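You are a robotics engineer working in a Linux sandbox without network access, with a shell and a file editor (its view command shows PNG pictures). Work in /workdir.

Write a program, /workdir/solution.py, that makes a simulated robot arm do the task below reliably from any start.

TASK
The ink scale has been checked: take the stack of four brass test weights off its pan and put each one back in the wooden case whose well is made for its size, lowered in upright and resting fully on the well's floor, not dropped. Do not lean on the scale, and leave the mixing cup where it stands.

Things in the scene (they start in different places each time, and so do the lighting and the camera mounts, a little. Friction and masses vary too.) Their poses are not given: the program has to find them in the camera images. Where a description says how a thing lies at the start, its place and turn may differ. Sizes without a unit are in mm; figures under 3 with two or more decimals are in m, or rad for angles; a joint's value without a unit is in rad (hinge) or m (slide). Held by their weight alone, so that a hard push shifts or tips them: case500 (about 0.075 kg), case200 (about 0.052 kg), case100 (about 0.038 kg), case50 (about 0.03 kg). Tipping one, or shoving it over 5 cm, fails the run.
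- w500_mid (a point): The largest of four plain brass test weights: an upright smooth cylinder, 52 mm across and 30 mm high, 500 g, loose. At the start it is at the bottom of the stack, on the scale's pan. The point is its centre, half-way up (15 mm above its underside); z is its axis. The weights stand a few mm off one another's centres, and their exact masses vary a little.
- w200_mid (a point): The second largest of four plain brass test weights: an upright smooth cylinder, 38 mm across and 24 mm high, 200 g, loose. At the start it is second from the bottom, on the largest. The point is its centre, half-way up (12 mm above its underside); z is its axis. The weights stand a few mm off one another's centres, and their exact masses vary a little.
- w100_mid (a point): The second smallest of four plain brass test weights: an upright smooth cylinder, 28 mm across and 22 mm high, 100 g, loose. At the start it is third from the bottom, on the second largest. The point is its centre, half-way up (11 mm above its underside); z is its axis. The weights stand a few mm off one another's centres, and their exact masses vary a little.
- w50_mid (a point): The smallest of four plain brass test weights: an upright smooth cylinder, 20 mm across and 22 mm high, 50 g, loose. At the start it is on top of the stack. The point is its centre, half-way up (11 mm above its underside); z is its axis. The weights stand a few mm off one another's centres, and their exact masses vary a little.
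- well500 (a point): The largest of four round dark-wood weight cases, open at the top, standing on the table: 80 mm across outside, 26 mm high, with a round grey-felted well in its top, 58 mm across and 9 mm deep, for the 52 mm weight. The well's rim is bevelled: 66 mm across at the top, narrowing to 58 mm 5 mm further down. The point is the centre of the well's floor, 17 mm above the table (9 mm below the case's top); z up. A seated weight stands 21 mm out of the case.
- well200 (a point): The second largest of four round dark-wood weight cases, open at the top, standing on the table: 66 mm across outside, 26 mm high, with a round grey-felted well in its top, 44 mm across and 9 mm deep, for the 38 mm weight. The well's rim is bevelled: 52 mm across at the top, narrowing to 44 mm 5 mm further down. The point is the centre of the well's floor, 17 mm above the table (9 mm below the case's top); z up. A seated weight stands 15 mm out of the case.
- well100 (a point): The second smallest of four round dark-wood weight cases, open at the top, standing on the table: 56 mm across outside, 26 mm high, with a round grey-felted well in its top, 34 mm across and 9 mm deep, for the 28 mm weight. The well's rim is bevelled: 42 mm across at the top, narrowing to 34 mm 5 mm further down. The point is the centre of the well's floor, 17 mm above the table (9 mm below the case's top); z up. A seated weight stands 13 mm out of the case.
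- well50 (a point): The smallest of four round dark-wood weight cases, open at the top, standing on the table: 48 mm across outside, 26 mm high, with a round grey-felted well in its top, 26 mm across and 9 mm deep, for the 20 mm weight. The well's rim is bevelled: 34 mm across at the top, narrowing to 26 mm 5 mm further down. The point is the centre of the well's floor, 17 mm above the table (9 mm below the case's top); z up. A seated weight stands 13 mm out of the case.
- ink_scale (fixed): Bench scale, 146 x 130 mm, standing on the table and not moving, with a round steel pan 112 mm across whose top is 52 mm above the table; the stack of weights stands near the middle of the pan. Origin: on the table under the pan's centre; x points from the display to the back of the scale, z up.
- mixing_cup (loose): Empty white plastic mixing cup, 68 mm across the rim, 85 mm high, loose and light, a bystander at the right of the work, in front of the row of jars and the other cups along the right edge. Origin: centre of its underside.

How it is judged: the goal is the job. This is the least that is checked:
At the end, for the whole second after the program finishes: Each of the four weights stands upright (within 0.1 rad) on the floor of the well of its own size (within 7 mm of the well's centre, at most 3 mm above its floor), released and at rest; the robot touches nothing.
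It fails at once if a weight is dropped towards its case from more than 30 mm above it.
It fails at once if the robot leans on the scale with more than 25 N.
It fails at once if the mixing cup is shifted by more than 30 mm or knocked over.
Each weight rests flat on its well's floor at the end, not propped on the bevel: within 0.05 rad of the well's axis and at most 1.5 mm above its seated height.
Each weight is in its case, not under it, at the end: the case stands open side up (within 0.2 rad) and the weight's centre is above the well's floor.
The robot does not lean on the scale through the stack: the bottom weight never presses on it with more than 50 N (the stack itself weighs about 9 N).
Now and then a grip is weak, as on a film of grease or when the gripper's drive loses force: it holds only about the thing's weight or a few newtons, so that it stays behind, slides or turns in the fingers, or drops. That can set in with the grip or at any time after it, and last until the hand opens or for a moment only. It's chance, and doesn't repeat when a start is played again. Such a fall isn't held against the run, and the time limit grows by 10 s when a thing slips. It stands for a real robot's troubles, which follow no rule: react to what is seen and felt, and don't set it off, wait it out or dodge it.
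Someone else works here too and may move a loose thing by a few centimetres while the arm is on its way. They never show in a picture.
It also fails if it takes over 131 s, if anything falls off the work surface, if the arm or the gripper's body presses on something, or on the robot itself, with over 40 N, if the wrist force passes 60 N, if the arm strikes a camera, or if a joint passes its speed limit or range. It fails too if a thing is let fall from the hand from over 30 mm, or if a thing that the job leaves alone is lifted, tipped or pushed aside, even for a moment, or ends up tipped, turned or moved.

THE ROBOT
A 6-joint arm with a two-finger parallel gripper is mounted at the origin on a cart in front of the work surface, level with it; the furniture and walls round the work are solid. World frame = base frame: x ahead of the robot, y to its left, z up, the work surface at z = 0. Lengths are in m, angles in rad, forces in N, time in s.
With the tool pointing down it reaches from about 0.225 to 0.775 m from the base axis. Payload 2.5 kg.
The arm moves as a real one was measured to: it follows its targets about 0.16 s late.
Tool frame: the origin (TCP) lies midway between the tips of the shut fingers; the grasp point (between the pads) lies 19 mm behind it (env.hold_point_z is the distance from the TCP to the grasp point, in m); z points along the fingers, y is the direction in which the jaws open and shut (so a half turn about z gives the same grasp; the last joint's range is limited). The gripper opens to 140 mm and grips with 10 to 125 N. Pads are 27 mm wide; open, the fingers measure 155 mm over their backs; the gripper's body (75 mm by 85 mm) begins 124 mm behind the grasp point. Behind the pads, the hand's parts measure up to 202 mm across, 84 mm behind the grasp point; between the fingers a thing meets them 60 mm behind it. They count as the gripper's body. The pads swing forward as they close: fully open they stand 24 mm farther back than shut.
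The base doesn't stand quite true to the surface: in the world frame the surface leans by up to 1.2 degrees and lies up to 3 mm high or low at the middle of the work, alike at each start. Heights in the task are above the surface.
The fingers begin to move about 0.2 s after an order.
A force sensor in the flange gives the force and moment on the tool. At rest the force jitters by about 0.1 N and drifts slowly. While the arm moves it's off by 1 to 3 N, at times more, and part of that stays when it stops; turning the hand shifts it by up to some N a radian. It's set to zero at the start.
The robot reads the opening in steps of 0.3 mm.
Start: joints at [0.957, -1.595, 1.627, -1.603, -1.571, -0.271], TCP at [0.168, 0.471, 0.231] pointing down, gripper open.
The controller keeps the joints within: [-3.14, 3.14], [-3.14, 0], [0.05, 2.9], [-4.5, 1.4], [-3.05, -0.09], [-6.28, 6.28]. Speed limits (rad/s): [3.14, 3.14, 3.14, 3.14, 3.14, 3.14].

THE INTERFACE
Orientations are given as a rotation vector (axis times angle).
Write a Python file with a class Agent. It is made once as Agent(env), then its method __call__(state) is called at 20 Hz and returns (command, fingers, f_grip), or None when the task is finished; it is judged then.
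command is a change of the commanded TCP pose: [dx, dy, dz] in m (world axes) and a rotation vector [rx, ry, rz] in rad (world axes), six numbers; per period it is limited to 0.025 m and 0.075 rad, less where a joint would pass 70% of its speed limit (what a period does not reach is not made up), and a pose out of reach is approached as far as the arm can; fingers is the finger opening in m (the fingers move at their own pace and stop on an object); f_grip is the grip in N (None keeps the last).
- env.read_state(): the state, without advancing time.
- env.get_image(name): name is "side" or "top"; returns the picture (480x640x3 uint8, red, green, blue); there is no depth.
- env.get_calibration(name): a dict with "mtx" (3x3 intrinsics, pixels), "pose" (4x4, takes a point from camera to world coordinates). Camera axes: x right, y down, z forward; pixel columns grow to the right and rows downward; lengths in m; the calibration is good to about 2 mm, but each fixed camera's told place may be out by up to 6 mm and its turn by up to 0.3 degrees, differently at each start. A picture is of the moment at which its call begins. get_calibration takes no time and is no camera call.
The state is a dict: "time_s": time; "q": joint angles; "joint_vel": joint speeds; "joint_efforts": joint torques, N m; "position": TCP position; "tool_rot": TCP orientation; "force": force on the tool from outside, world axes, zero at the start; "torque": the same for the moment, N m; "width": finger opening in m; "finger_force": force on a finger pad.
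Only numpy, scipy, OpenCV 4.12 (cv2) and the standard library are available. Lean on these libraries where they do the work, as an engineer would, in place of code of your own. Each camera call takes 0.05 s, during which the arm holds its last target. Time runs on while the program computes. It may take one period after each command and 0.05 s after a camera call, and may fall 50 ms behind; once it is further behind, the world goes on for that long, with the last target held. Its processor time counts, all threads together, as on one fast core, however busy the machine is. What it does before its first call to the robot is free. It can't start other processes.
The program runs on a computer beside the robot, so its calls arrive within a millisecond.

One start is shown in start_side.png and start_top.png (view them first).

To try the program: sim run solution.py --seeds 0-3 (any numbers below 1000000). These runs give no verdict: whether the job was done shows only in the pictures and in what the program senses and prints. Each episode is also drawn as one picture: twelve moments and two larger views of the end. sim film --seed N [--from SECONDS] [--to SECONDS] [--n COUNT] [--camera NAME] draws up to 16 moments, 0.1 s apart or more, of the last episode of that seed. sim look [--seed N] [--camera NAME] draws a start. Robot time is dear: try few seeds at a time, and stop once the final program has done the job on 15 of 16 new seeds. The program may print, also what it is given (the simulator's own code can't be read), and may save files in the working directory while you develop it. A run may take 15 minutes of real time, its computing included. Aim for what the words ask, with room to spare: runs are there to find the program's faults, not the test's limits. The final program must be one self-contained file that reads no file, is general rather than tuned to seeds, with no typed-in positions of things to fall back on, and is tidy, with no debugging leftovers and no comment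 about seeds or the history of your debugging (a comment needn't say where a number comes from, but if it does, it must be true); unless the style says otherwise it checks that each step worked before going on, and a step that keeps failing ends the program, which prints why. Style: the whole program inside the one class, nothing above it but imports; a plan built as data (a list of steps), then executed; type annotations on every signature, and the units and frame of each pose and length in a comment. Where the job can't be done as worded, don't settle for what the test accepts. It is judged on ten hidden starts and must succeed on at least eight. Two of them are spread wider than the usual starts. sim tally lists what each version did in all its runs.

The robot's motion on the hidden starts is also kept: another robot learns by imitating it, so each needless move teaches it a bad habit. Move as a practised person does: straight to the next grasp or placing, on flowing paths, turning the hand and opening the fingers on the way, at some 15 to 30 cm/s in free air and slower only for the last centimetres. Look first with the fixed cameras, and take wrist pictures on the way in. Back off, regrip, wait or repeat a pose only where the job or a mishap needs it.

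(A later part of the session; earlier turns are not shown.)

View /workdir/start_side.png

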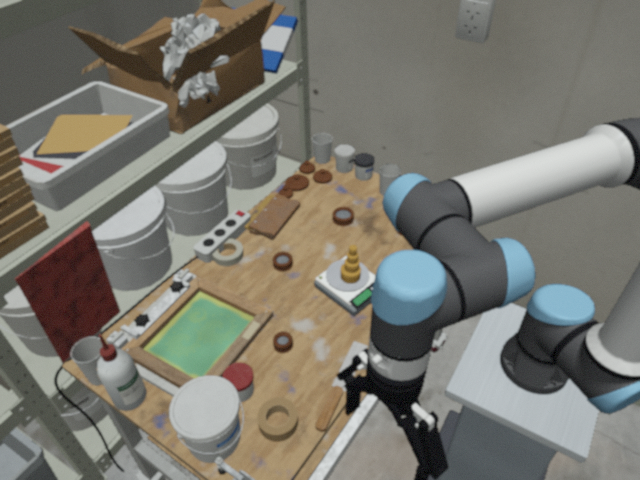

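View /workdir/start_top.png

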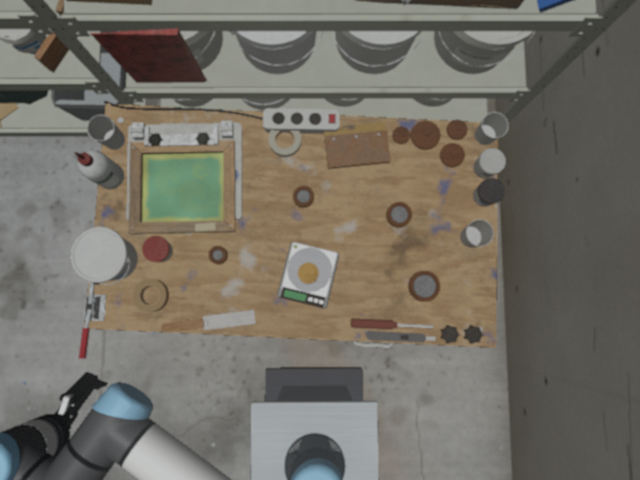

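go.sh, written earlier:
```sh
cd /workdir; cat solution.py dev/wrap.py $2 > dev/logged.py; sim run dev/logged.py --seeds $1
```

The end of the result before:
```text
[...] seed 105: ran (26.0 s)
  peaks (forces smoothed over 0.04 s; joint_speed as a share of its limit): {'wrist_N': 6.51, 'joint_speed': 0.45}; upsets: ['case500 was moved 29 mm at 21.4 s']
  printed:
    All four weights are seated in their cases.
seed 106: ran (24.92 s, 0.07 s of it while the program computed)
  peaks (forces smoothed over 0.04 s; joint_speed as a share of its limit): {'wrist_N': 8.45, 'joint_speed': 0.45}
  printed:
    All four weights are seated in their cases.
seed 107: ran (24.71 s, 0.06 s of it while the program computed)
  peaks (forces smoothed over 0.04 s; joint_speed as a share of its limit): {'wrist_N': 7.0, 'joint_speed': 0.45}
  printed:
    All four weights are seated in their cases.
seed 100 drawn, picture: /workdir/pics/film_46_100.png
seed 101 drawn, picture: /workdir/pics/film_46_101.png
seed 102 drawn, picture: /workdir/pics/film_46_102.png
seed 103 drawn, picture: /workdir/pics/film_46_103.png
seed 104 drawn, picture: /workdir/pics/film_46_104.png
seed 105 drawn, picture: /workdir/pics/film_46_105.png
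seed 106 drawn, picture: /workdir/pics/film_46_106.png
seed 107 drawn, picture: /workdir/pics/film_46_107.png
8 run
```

```bash
cd /workdir; sim film --seed 100 --from 19.4 --to 26.9 --n 16; sim film --seed 103 --from 14.4 --to 21.9 --n 16; sim tally | tail -8
```

```text
picture: /workdir/pics/part_1_100.png
picture: /workdir/pics/part_2_103.png
version 6, dev/logged.py: 6 runs, on seeds 2-7; peak wrist force 18 N, highest fall 0 mm, largest shift of a thing to be left alone 0 mm
version 7, dev/logged.py: 1 runs, on seeds 7; peak wrist force 9 N, highest fall 0 mm, largest shift of a thing to be left alone 0 mm
version 8, dev/logged.py: 1 runs, on seeds 8; peak wrist force 8 N, highest fall 66 mm, largest shift of a thing to be left alone 0 mm
version 9, dev/logged.py: 4 runs, on seeds 9-12; peak wrist force 62 N, highest fall 121 mm, largest shift of a thing to be left alone 0 mm
version 10, dev/logged.py: 4 runs, on seeds 11,13-15; peak wrist force 14 N, highest fall 109 mm, largest shift of a thing to be left alone 22 mm
version 11, dev/logged.py: 3 runs, on seeds 16-18; peak wrist force 10 N, highest fall 94 mm, largest shift of a thing to be left alone 0 mm
version 12, dev/logged.py: 6 runs, on seeds 20-25; peak wrist force 8 N, highest fall 0 mm, largest shift of a thing to be left alone 0 mm
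version 13, solution.py as it stands: 8 runs, on seeds 100-107; peak wrist force 22 N, highest fall 0 mm, largest shift of a thing to be left alone 0 mm
```

View /workdir/pics/part_1_100.png

View /workdir/pics/part_2_103.png

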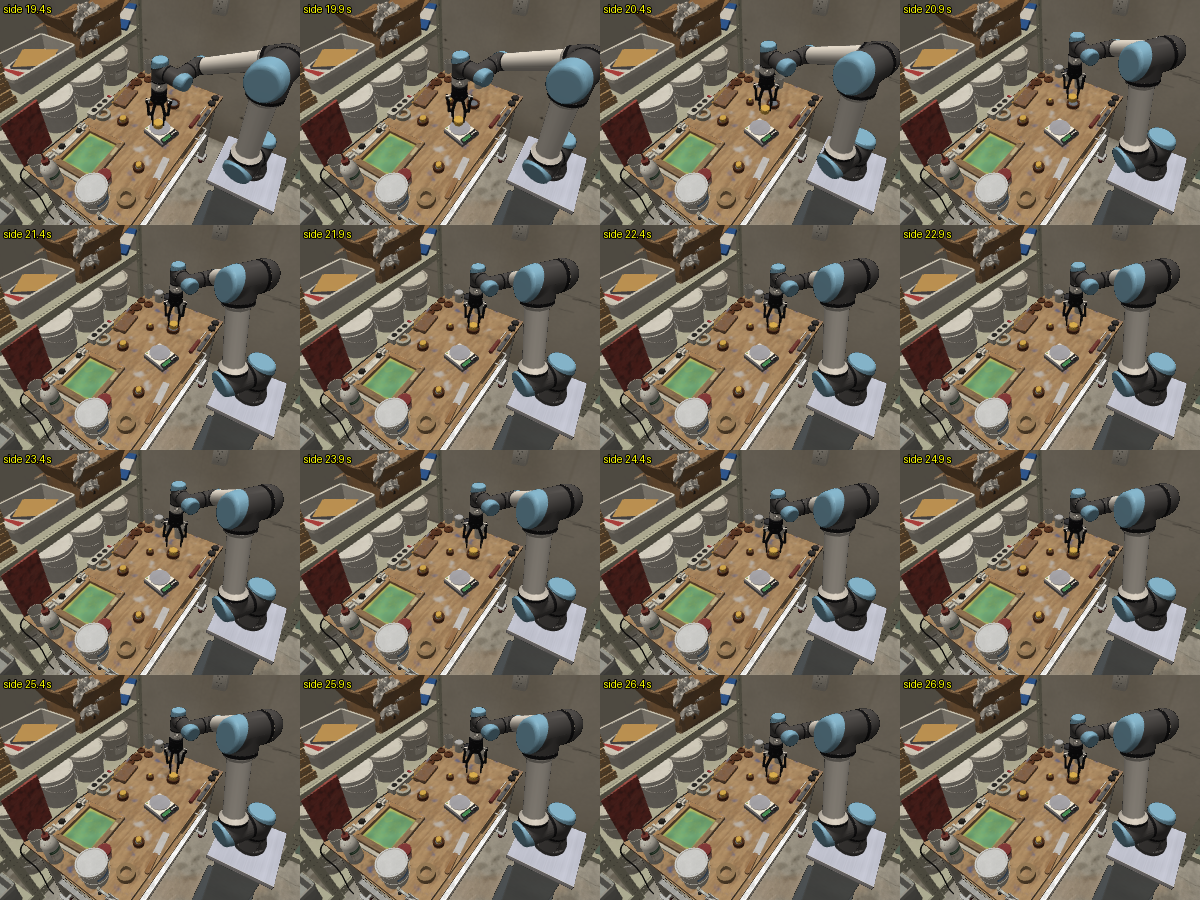

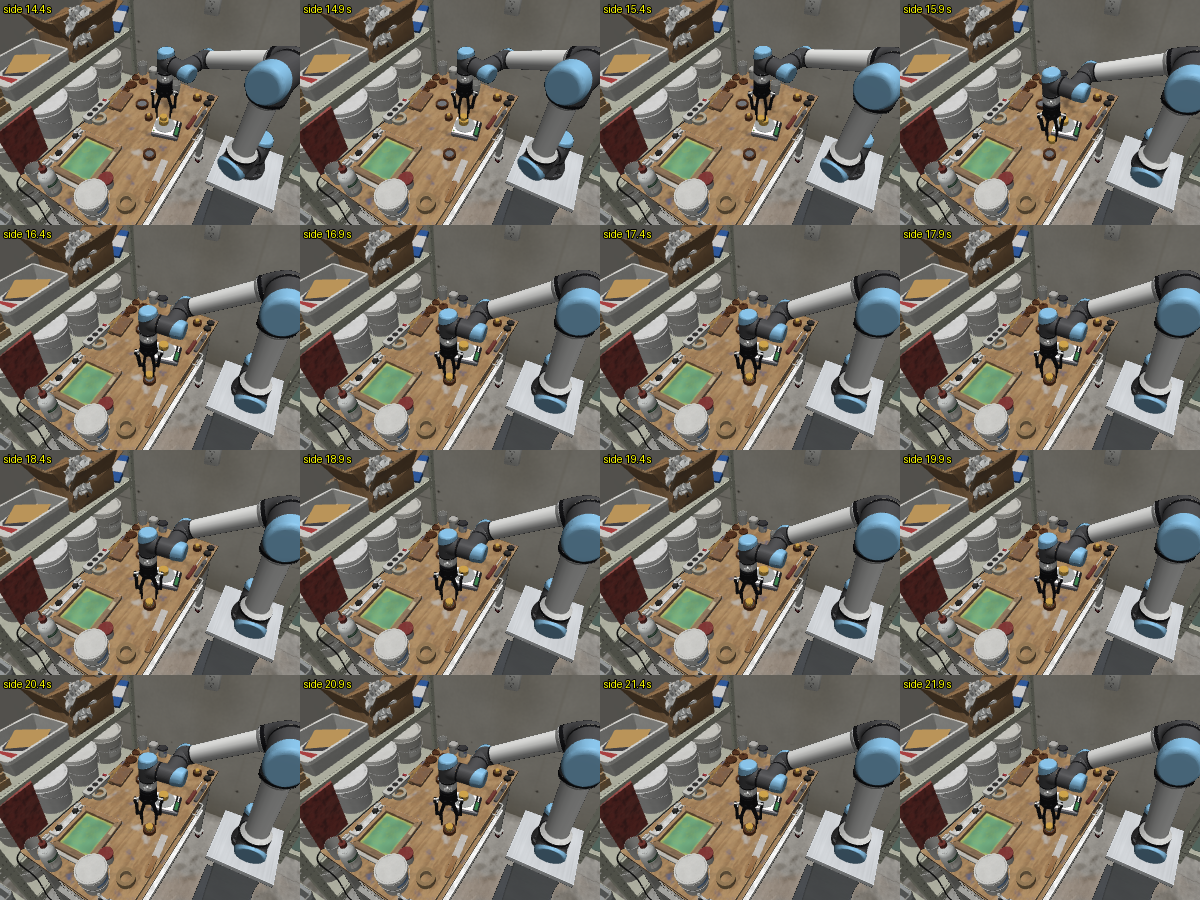

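```bash
cd /workdir; bash dev/go.sh 100; bash dev/go.sh 103
```

```text
seed 100: ran (26.95 s, 0.05 s of it while the program computed)
  peaks (forces smoothed over 0.04 s; joint_speed as a share of its limit): {'wrist_N': 9.49, 'joint_speed': 0.45}
  printed:
    All four weights are seated in their cases.
    done at 23.5 gaps [0.2, 0.2, 0.4, 0.5] min grip []
    top-view offsets mm [ 0.5 -0.5](0.07) [ 0.7 -0.2](0.06) [-0.7 -0.9](0.06) [-0.4  0.4](0.06)
    log 9854
seed 100 drawn, picture: /workdir/pics/film_47_100.png
1 run
seed 103: ran (30.27 s, 0.12 s of it while the program computed)
  peaks (forces smoothed over 0.04 s; joint_speed as a share of its limit): {'wrist_N': 8.36, 'joint_speed': 0.47}; upsets: ['case500 was moved 18 mm at 4.3 s']
  printed:
    At 20.0 s the 500 g weight slipped from the fingers.
    21.16   attitude ['side'] 500 g weight [468.1 -35.   63.8] [0.] mis 0.07 [ -1.   0. 100.]
    All four weights are seated in their cases.
    done at 26.4 gaps [0.1, 0.2, 0.3, 0.7] min grip [22]
    top-view offsets mm [0.4 0.8](0.09) [0.4 0.6](0.07) [-0.2  0.9](0.08) [-0.1 -0.5](0.06)
    log 7621
seed 103 drawn, picture: /workdir/pics/film_48_103.png
1 run
```

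```bash
cd /workdir && sim run solution.py --seeds 108-115 2>&1 | tail -80; sim tally | tail -20
```

```text
seed 108: ran (26.41 s, 0.06 s of it while the program computed)
  peaks (forces smoothed over 0.04 s; joint_speed as a share of its limit): {'wrist_N': 7.32, 'joint_speed': 0.46}; upsets: ['case500 was moved 27 mm at 4.2 s']
  printed:
    All four weights are seated in their cases.
seed 109: ran (26.67 s, 0.07 s of it while the program computed)
  peaks (forces smoothed over 0.04 s; joint_speed as a share of its limit): {'wrist_N': 6.83, 'joint_speed': 0.47}
  printed:
    At 13.7 s the 200 g weight slipped from the fingers.
    All four weights are seated in their cases.
seed 110: ran (23.97 s, 0.07 s of it while the program computed)
  peaks (forces smoothed over 0.04 s; joint_speed as a share of its limit): {'wrist_N': 7.88, 'joint_speed': 0.46}
  printed:
    All four weights are seated in their cases.
seed 111: ran (24.17 s, 0.07 s of it while the program computed)
  peaks (forces smoothed over 0.04 s; joint_speed as a share of its limit): {'wrist_N': 7.99, 'joint_speed': 0.44}
  printed:
    All four weights are seated in their cases.
seed 112: ran (26.65 s)
  peaks (forces smoothed over 0.04 s; joint_speed as a share of its limit): {'wrist_N': 6.81, 'joint_speed': 0.45}
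  printed:
    At 3.5 s the 50 g weight slipped from the fingers.
    All four weights are seated in their cases.
seed 113: ran (29.31 s, 0.06 s of it while the program computed)
  peaks (forces smoothed over 0.04 s; joint_speed as a share of its limit): {'wrist_N': 15.45, 'joint_speed': 0.46}
  printed:
    At 17.2 s the 200 g weight was not felt to rest on its well's floor.
    All four weights are seated in their cases.
seed 114: ran (26.4 s)
  peaks (forces smoothed over 0.04 s; joint_speed as a share of its limit): {'wrist_N': 8.35, 'joint_speed': 0.44}
  printed:
    All four weights are seated in their cases.
seed 115: ran (24.62 s, 0.07 s of it while the program computed)
  peaks (forces smoothed over 0.04 s; joint_speed as a share of its limit): {'wrist_N': 6.62, 'joint_speed': 0.46}
  printed:
    All four weights are seated in their cases.
seed 108 drawn, picture: /workdir/pics/film_56_108.png
seed 109 drawn, picture: /workdir/pics/film_56_109.png
seed 110 drawn, picture: /workdir/pics/film_56_110.png
seed 111 drawn, picture: /workdir/pics/film_56_111.png
seed 112 drawn, picture: /workdir/pics/film_56_112.png
seed 113 drawn, picture: /workdir/pics/film_56_113.png
seed 114 drawn, picture: /workdir/pics/film_56_114.png
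seed 115 drawn, picture: /workdir/pics/film_56_115.png
8 run
versions 1-2: 5 runs
version 3, dev/explore.py: 1 runs, on seeds 2; peak wrist force 58 N, highest fall 0 mm, largest shift of a thing to be left alone 0 mm
version 4, dev/logged.py: 3 runs, on seeds 0-2; peak wrist force 5 N, highest fall 0 mm, largest shift of a thing to be left alone 0 mm
version 5, dev/logged.py: 4 runs, on seeds 0-3; peak wrist force 9 N, highest fall 0 mm, largest shift of a thing to be left alone 0 mm
version 6, dev/logged.py: 6 runs, on seeds 2-7; peak wrist force 18 N, highest fall 0 mm, largest shift of a thing to be left alone 0 mm
version 7, dev/logged.py: 1 runs, on seeds 7; peak wrist force 9 N, highest fall 0 mm, largest shift of a thing to be left alone 0 mm
version 8, dev/logged.py: 1 runs, on seeds 8; peak wrist force 8 N, highest fall 66 mm, largest shift of a thing to be left alone 0 mm
version 9, dev/logged.py: 4 runs, on seeds 9-12; peak wrist force 62 N, highest fall 121 mm, largest shift of a thing to be left alone 0 mm
version 10, dev/logged.py: 4 runs, on seeds 11,13-15; peak wrist force 14 N, highest fall 109 mm, largest shift of a thing to be left alone 22 mm
version 11, dev/logged.py: 3 runs, on seeds 16-18; peak wrist force 10 N, highest fall 94 mm, largest shift of a thing to be left alone 0 mm
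version 12, dev/logged.py: 6 runs, on seeds 20-25; peak wrist force 8 N, highest fall 0 mm, largest shift of a thing to be left alone 0 mm
version 13, solution.py as it stands: 16 runs, on seeds 100-115; peak wrist force 22 N, highest fall 0 mm, largest shift of a thing to be left alone 0 mm
version 14, dev/logged.py: 2 runs, on seeds 100,103; peak wrist force 10 N, highest fall 0 mm, largest shift of a thing to be left alone 0 mm
```

View /workdir/pics/film_56_113.png

View /workdir/pics/film_46_103.png

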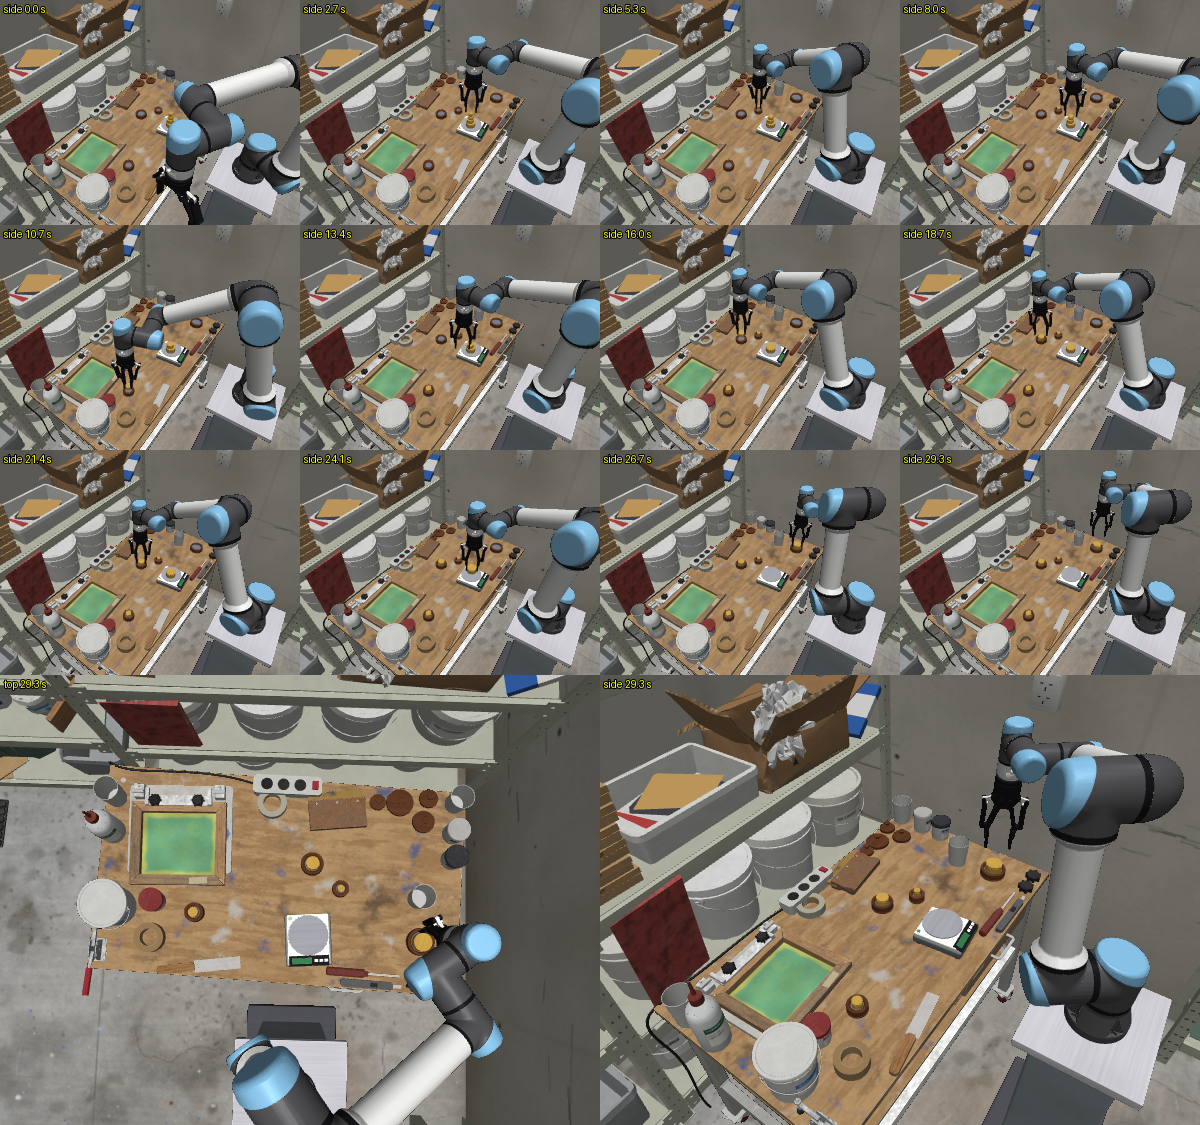

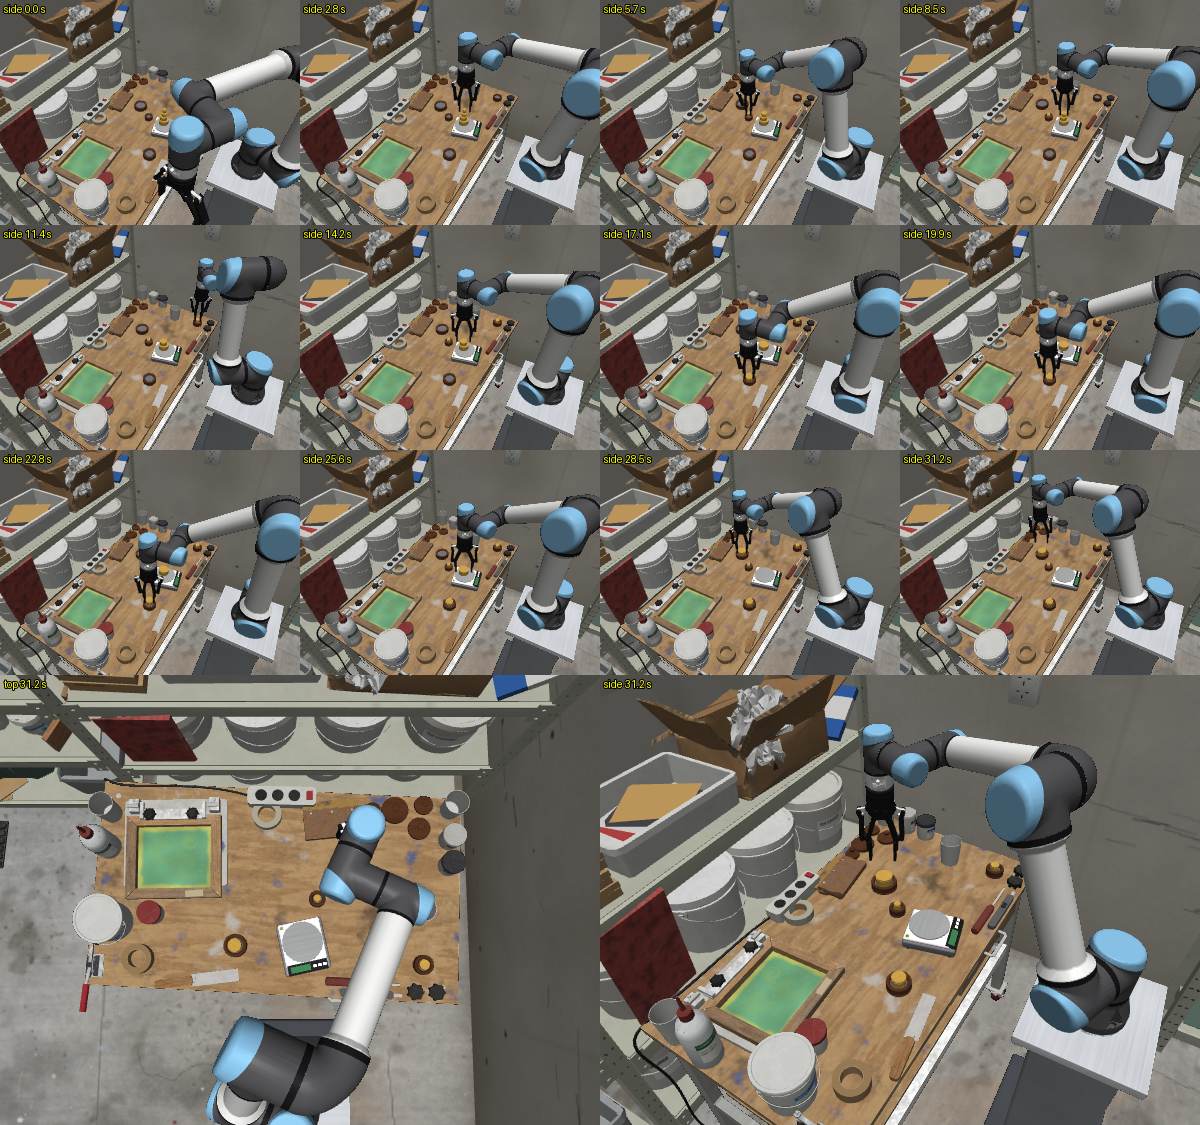

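```bash
cd /workdir && python3 -c "
import cv2,numpy as np
for name,tag,seeds in (('a',46,range(100,108)),('b',56,range(108,116))):
    t=[]
    for s in seeds:
        im=cv2.imread(f'pics/film_{tag}_{s}.png')[800:1050,780:1070]
        im=cv2.resize(im,None,fx=1.7,fy=1.7,interpolation=cv2.INTER_CUBIC)
        cv2.putText(im,str(s),(5,25),0,0.8,(0,255,255),2); t.append(im)
    cv2.imwrite(f'dev/ends_{name}.png',np.vstack([np.hstack(t[:4]),np.hstack(t[4:])]))
"
```

View /workdir/dev/ends_a.png

View /workdir/dev/ends_b.png

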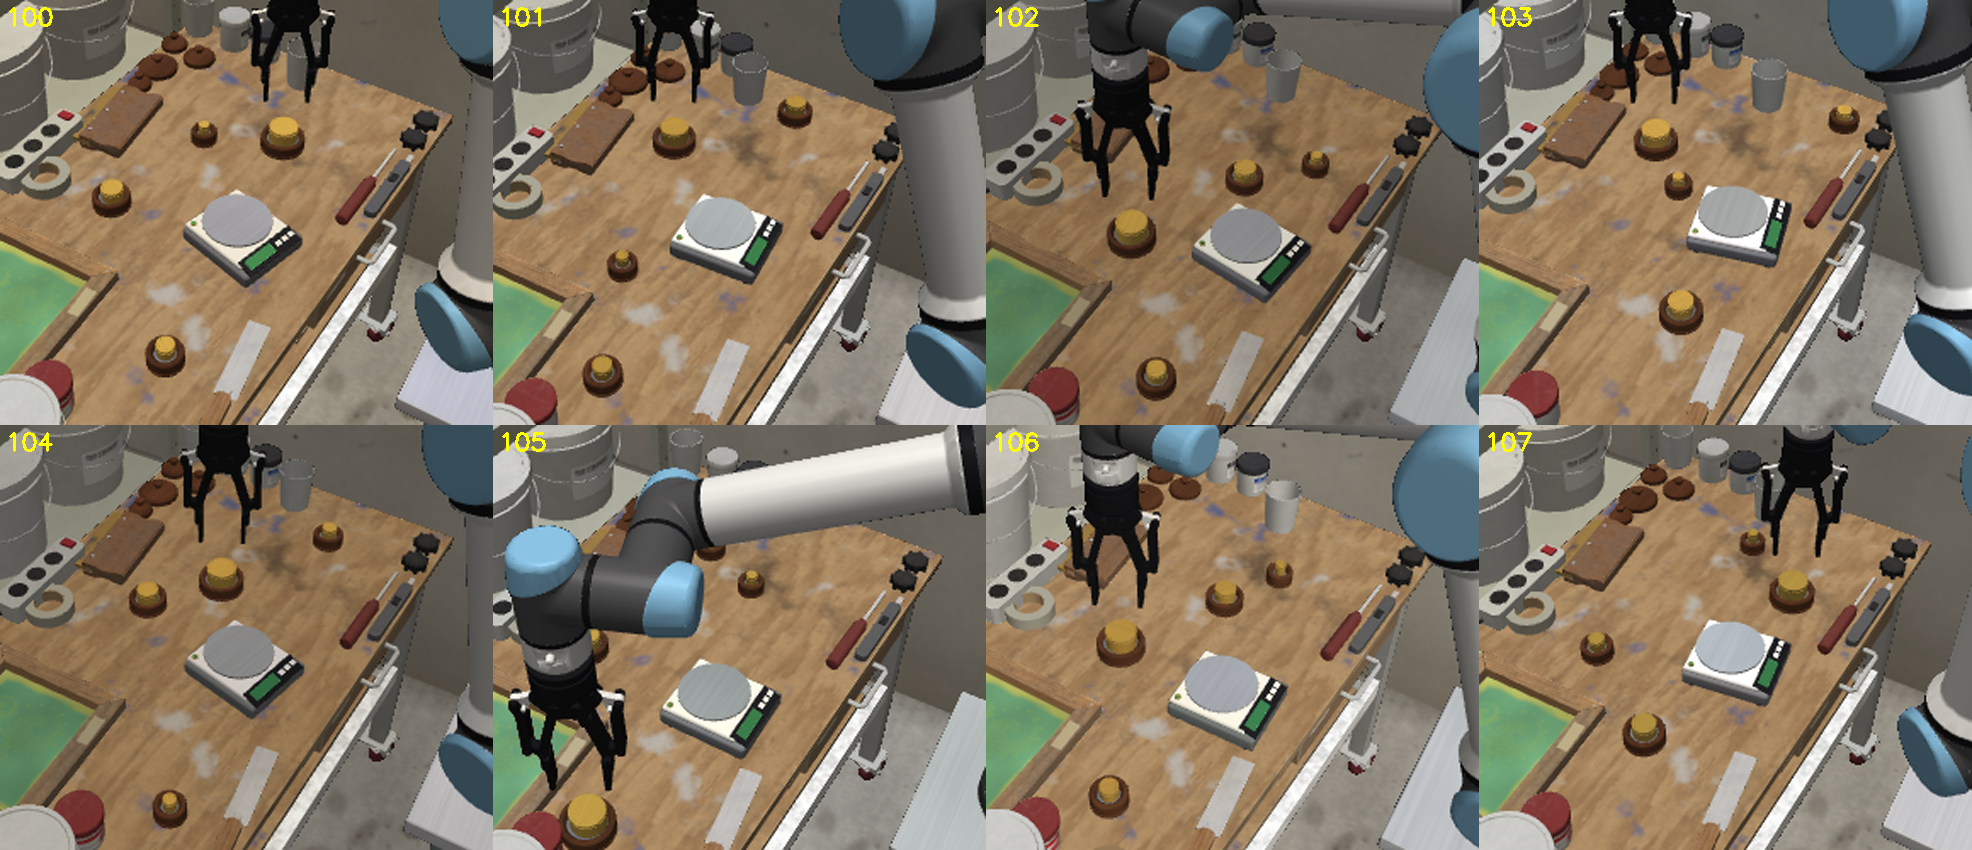

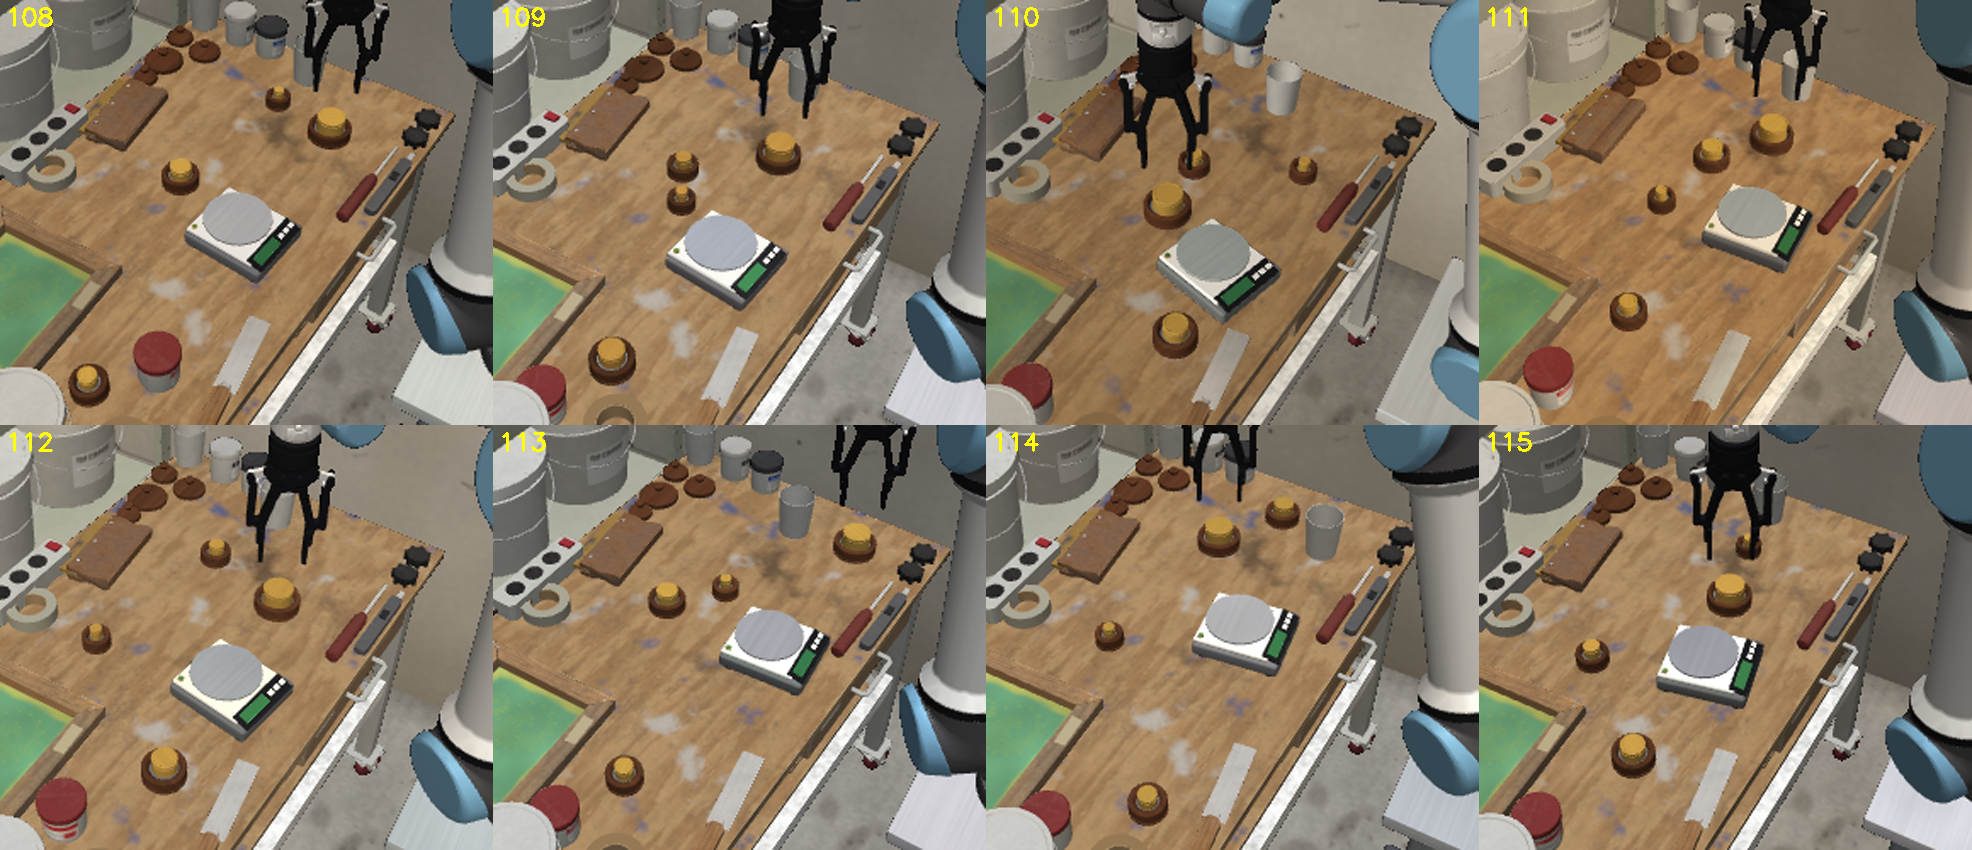

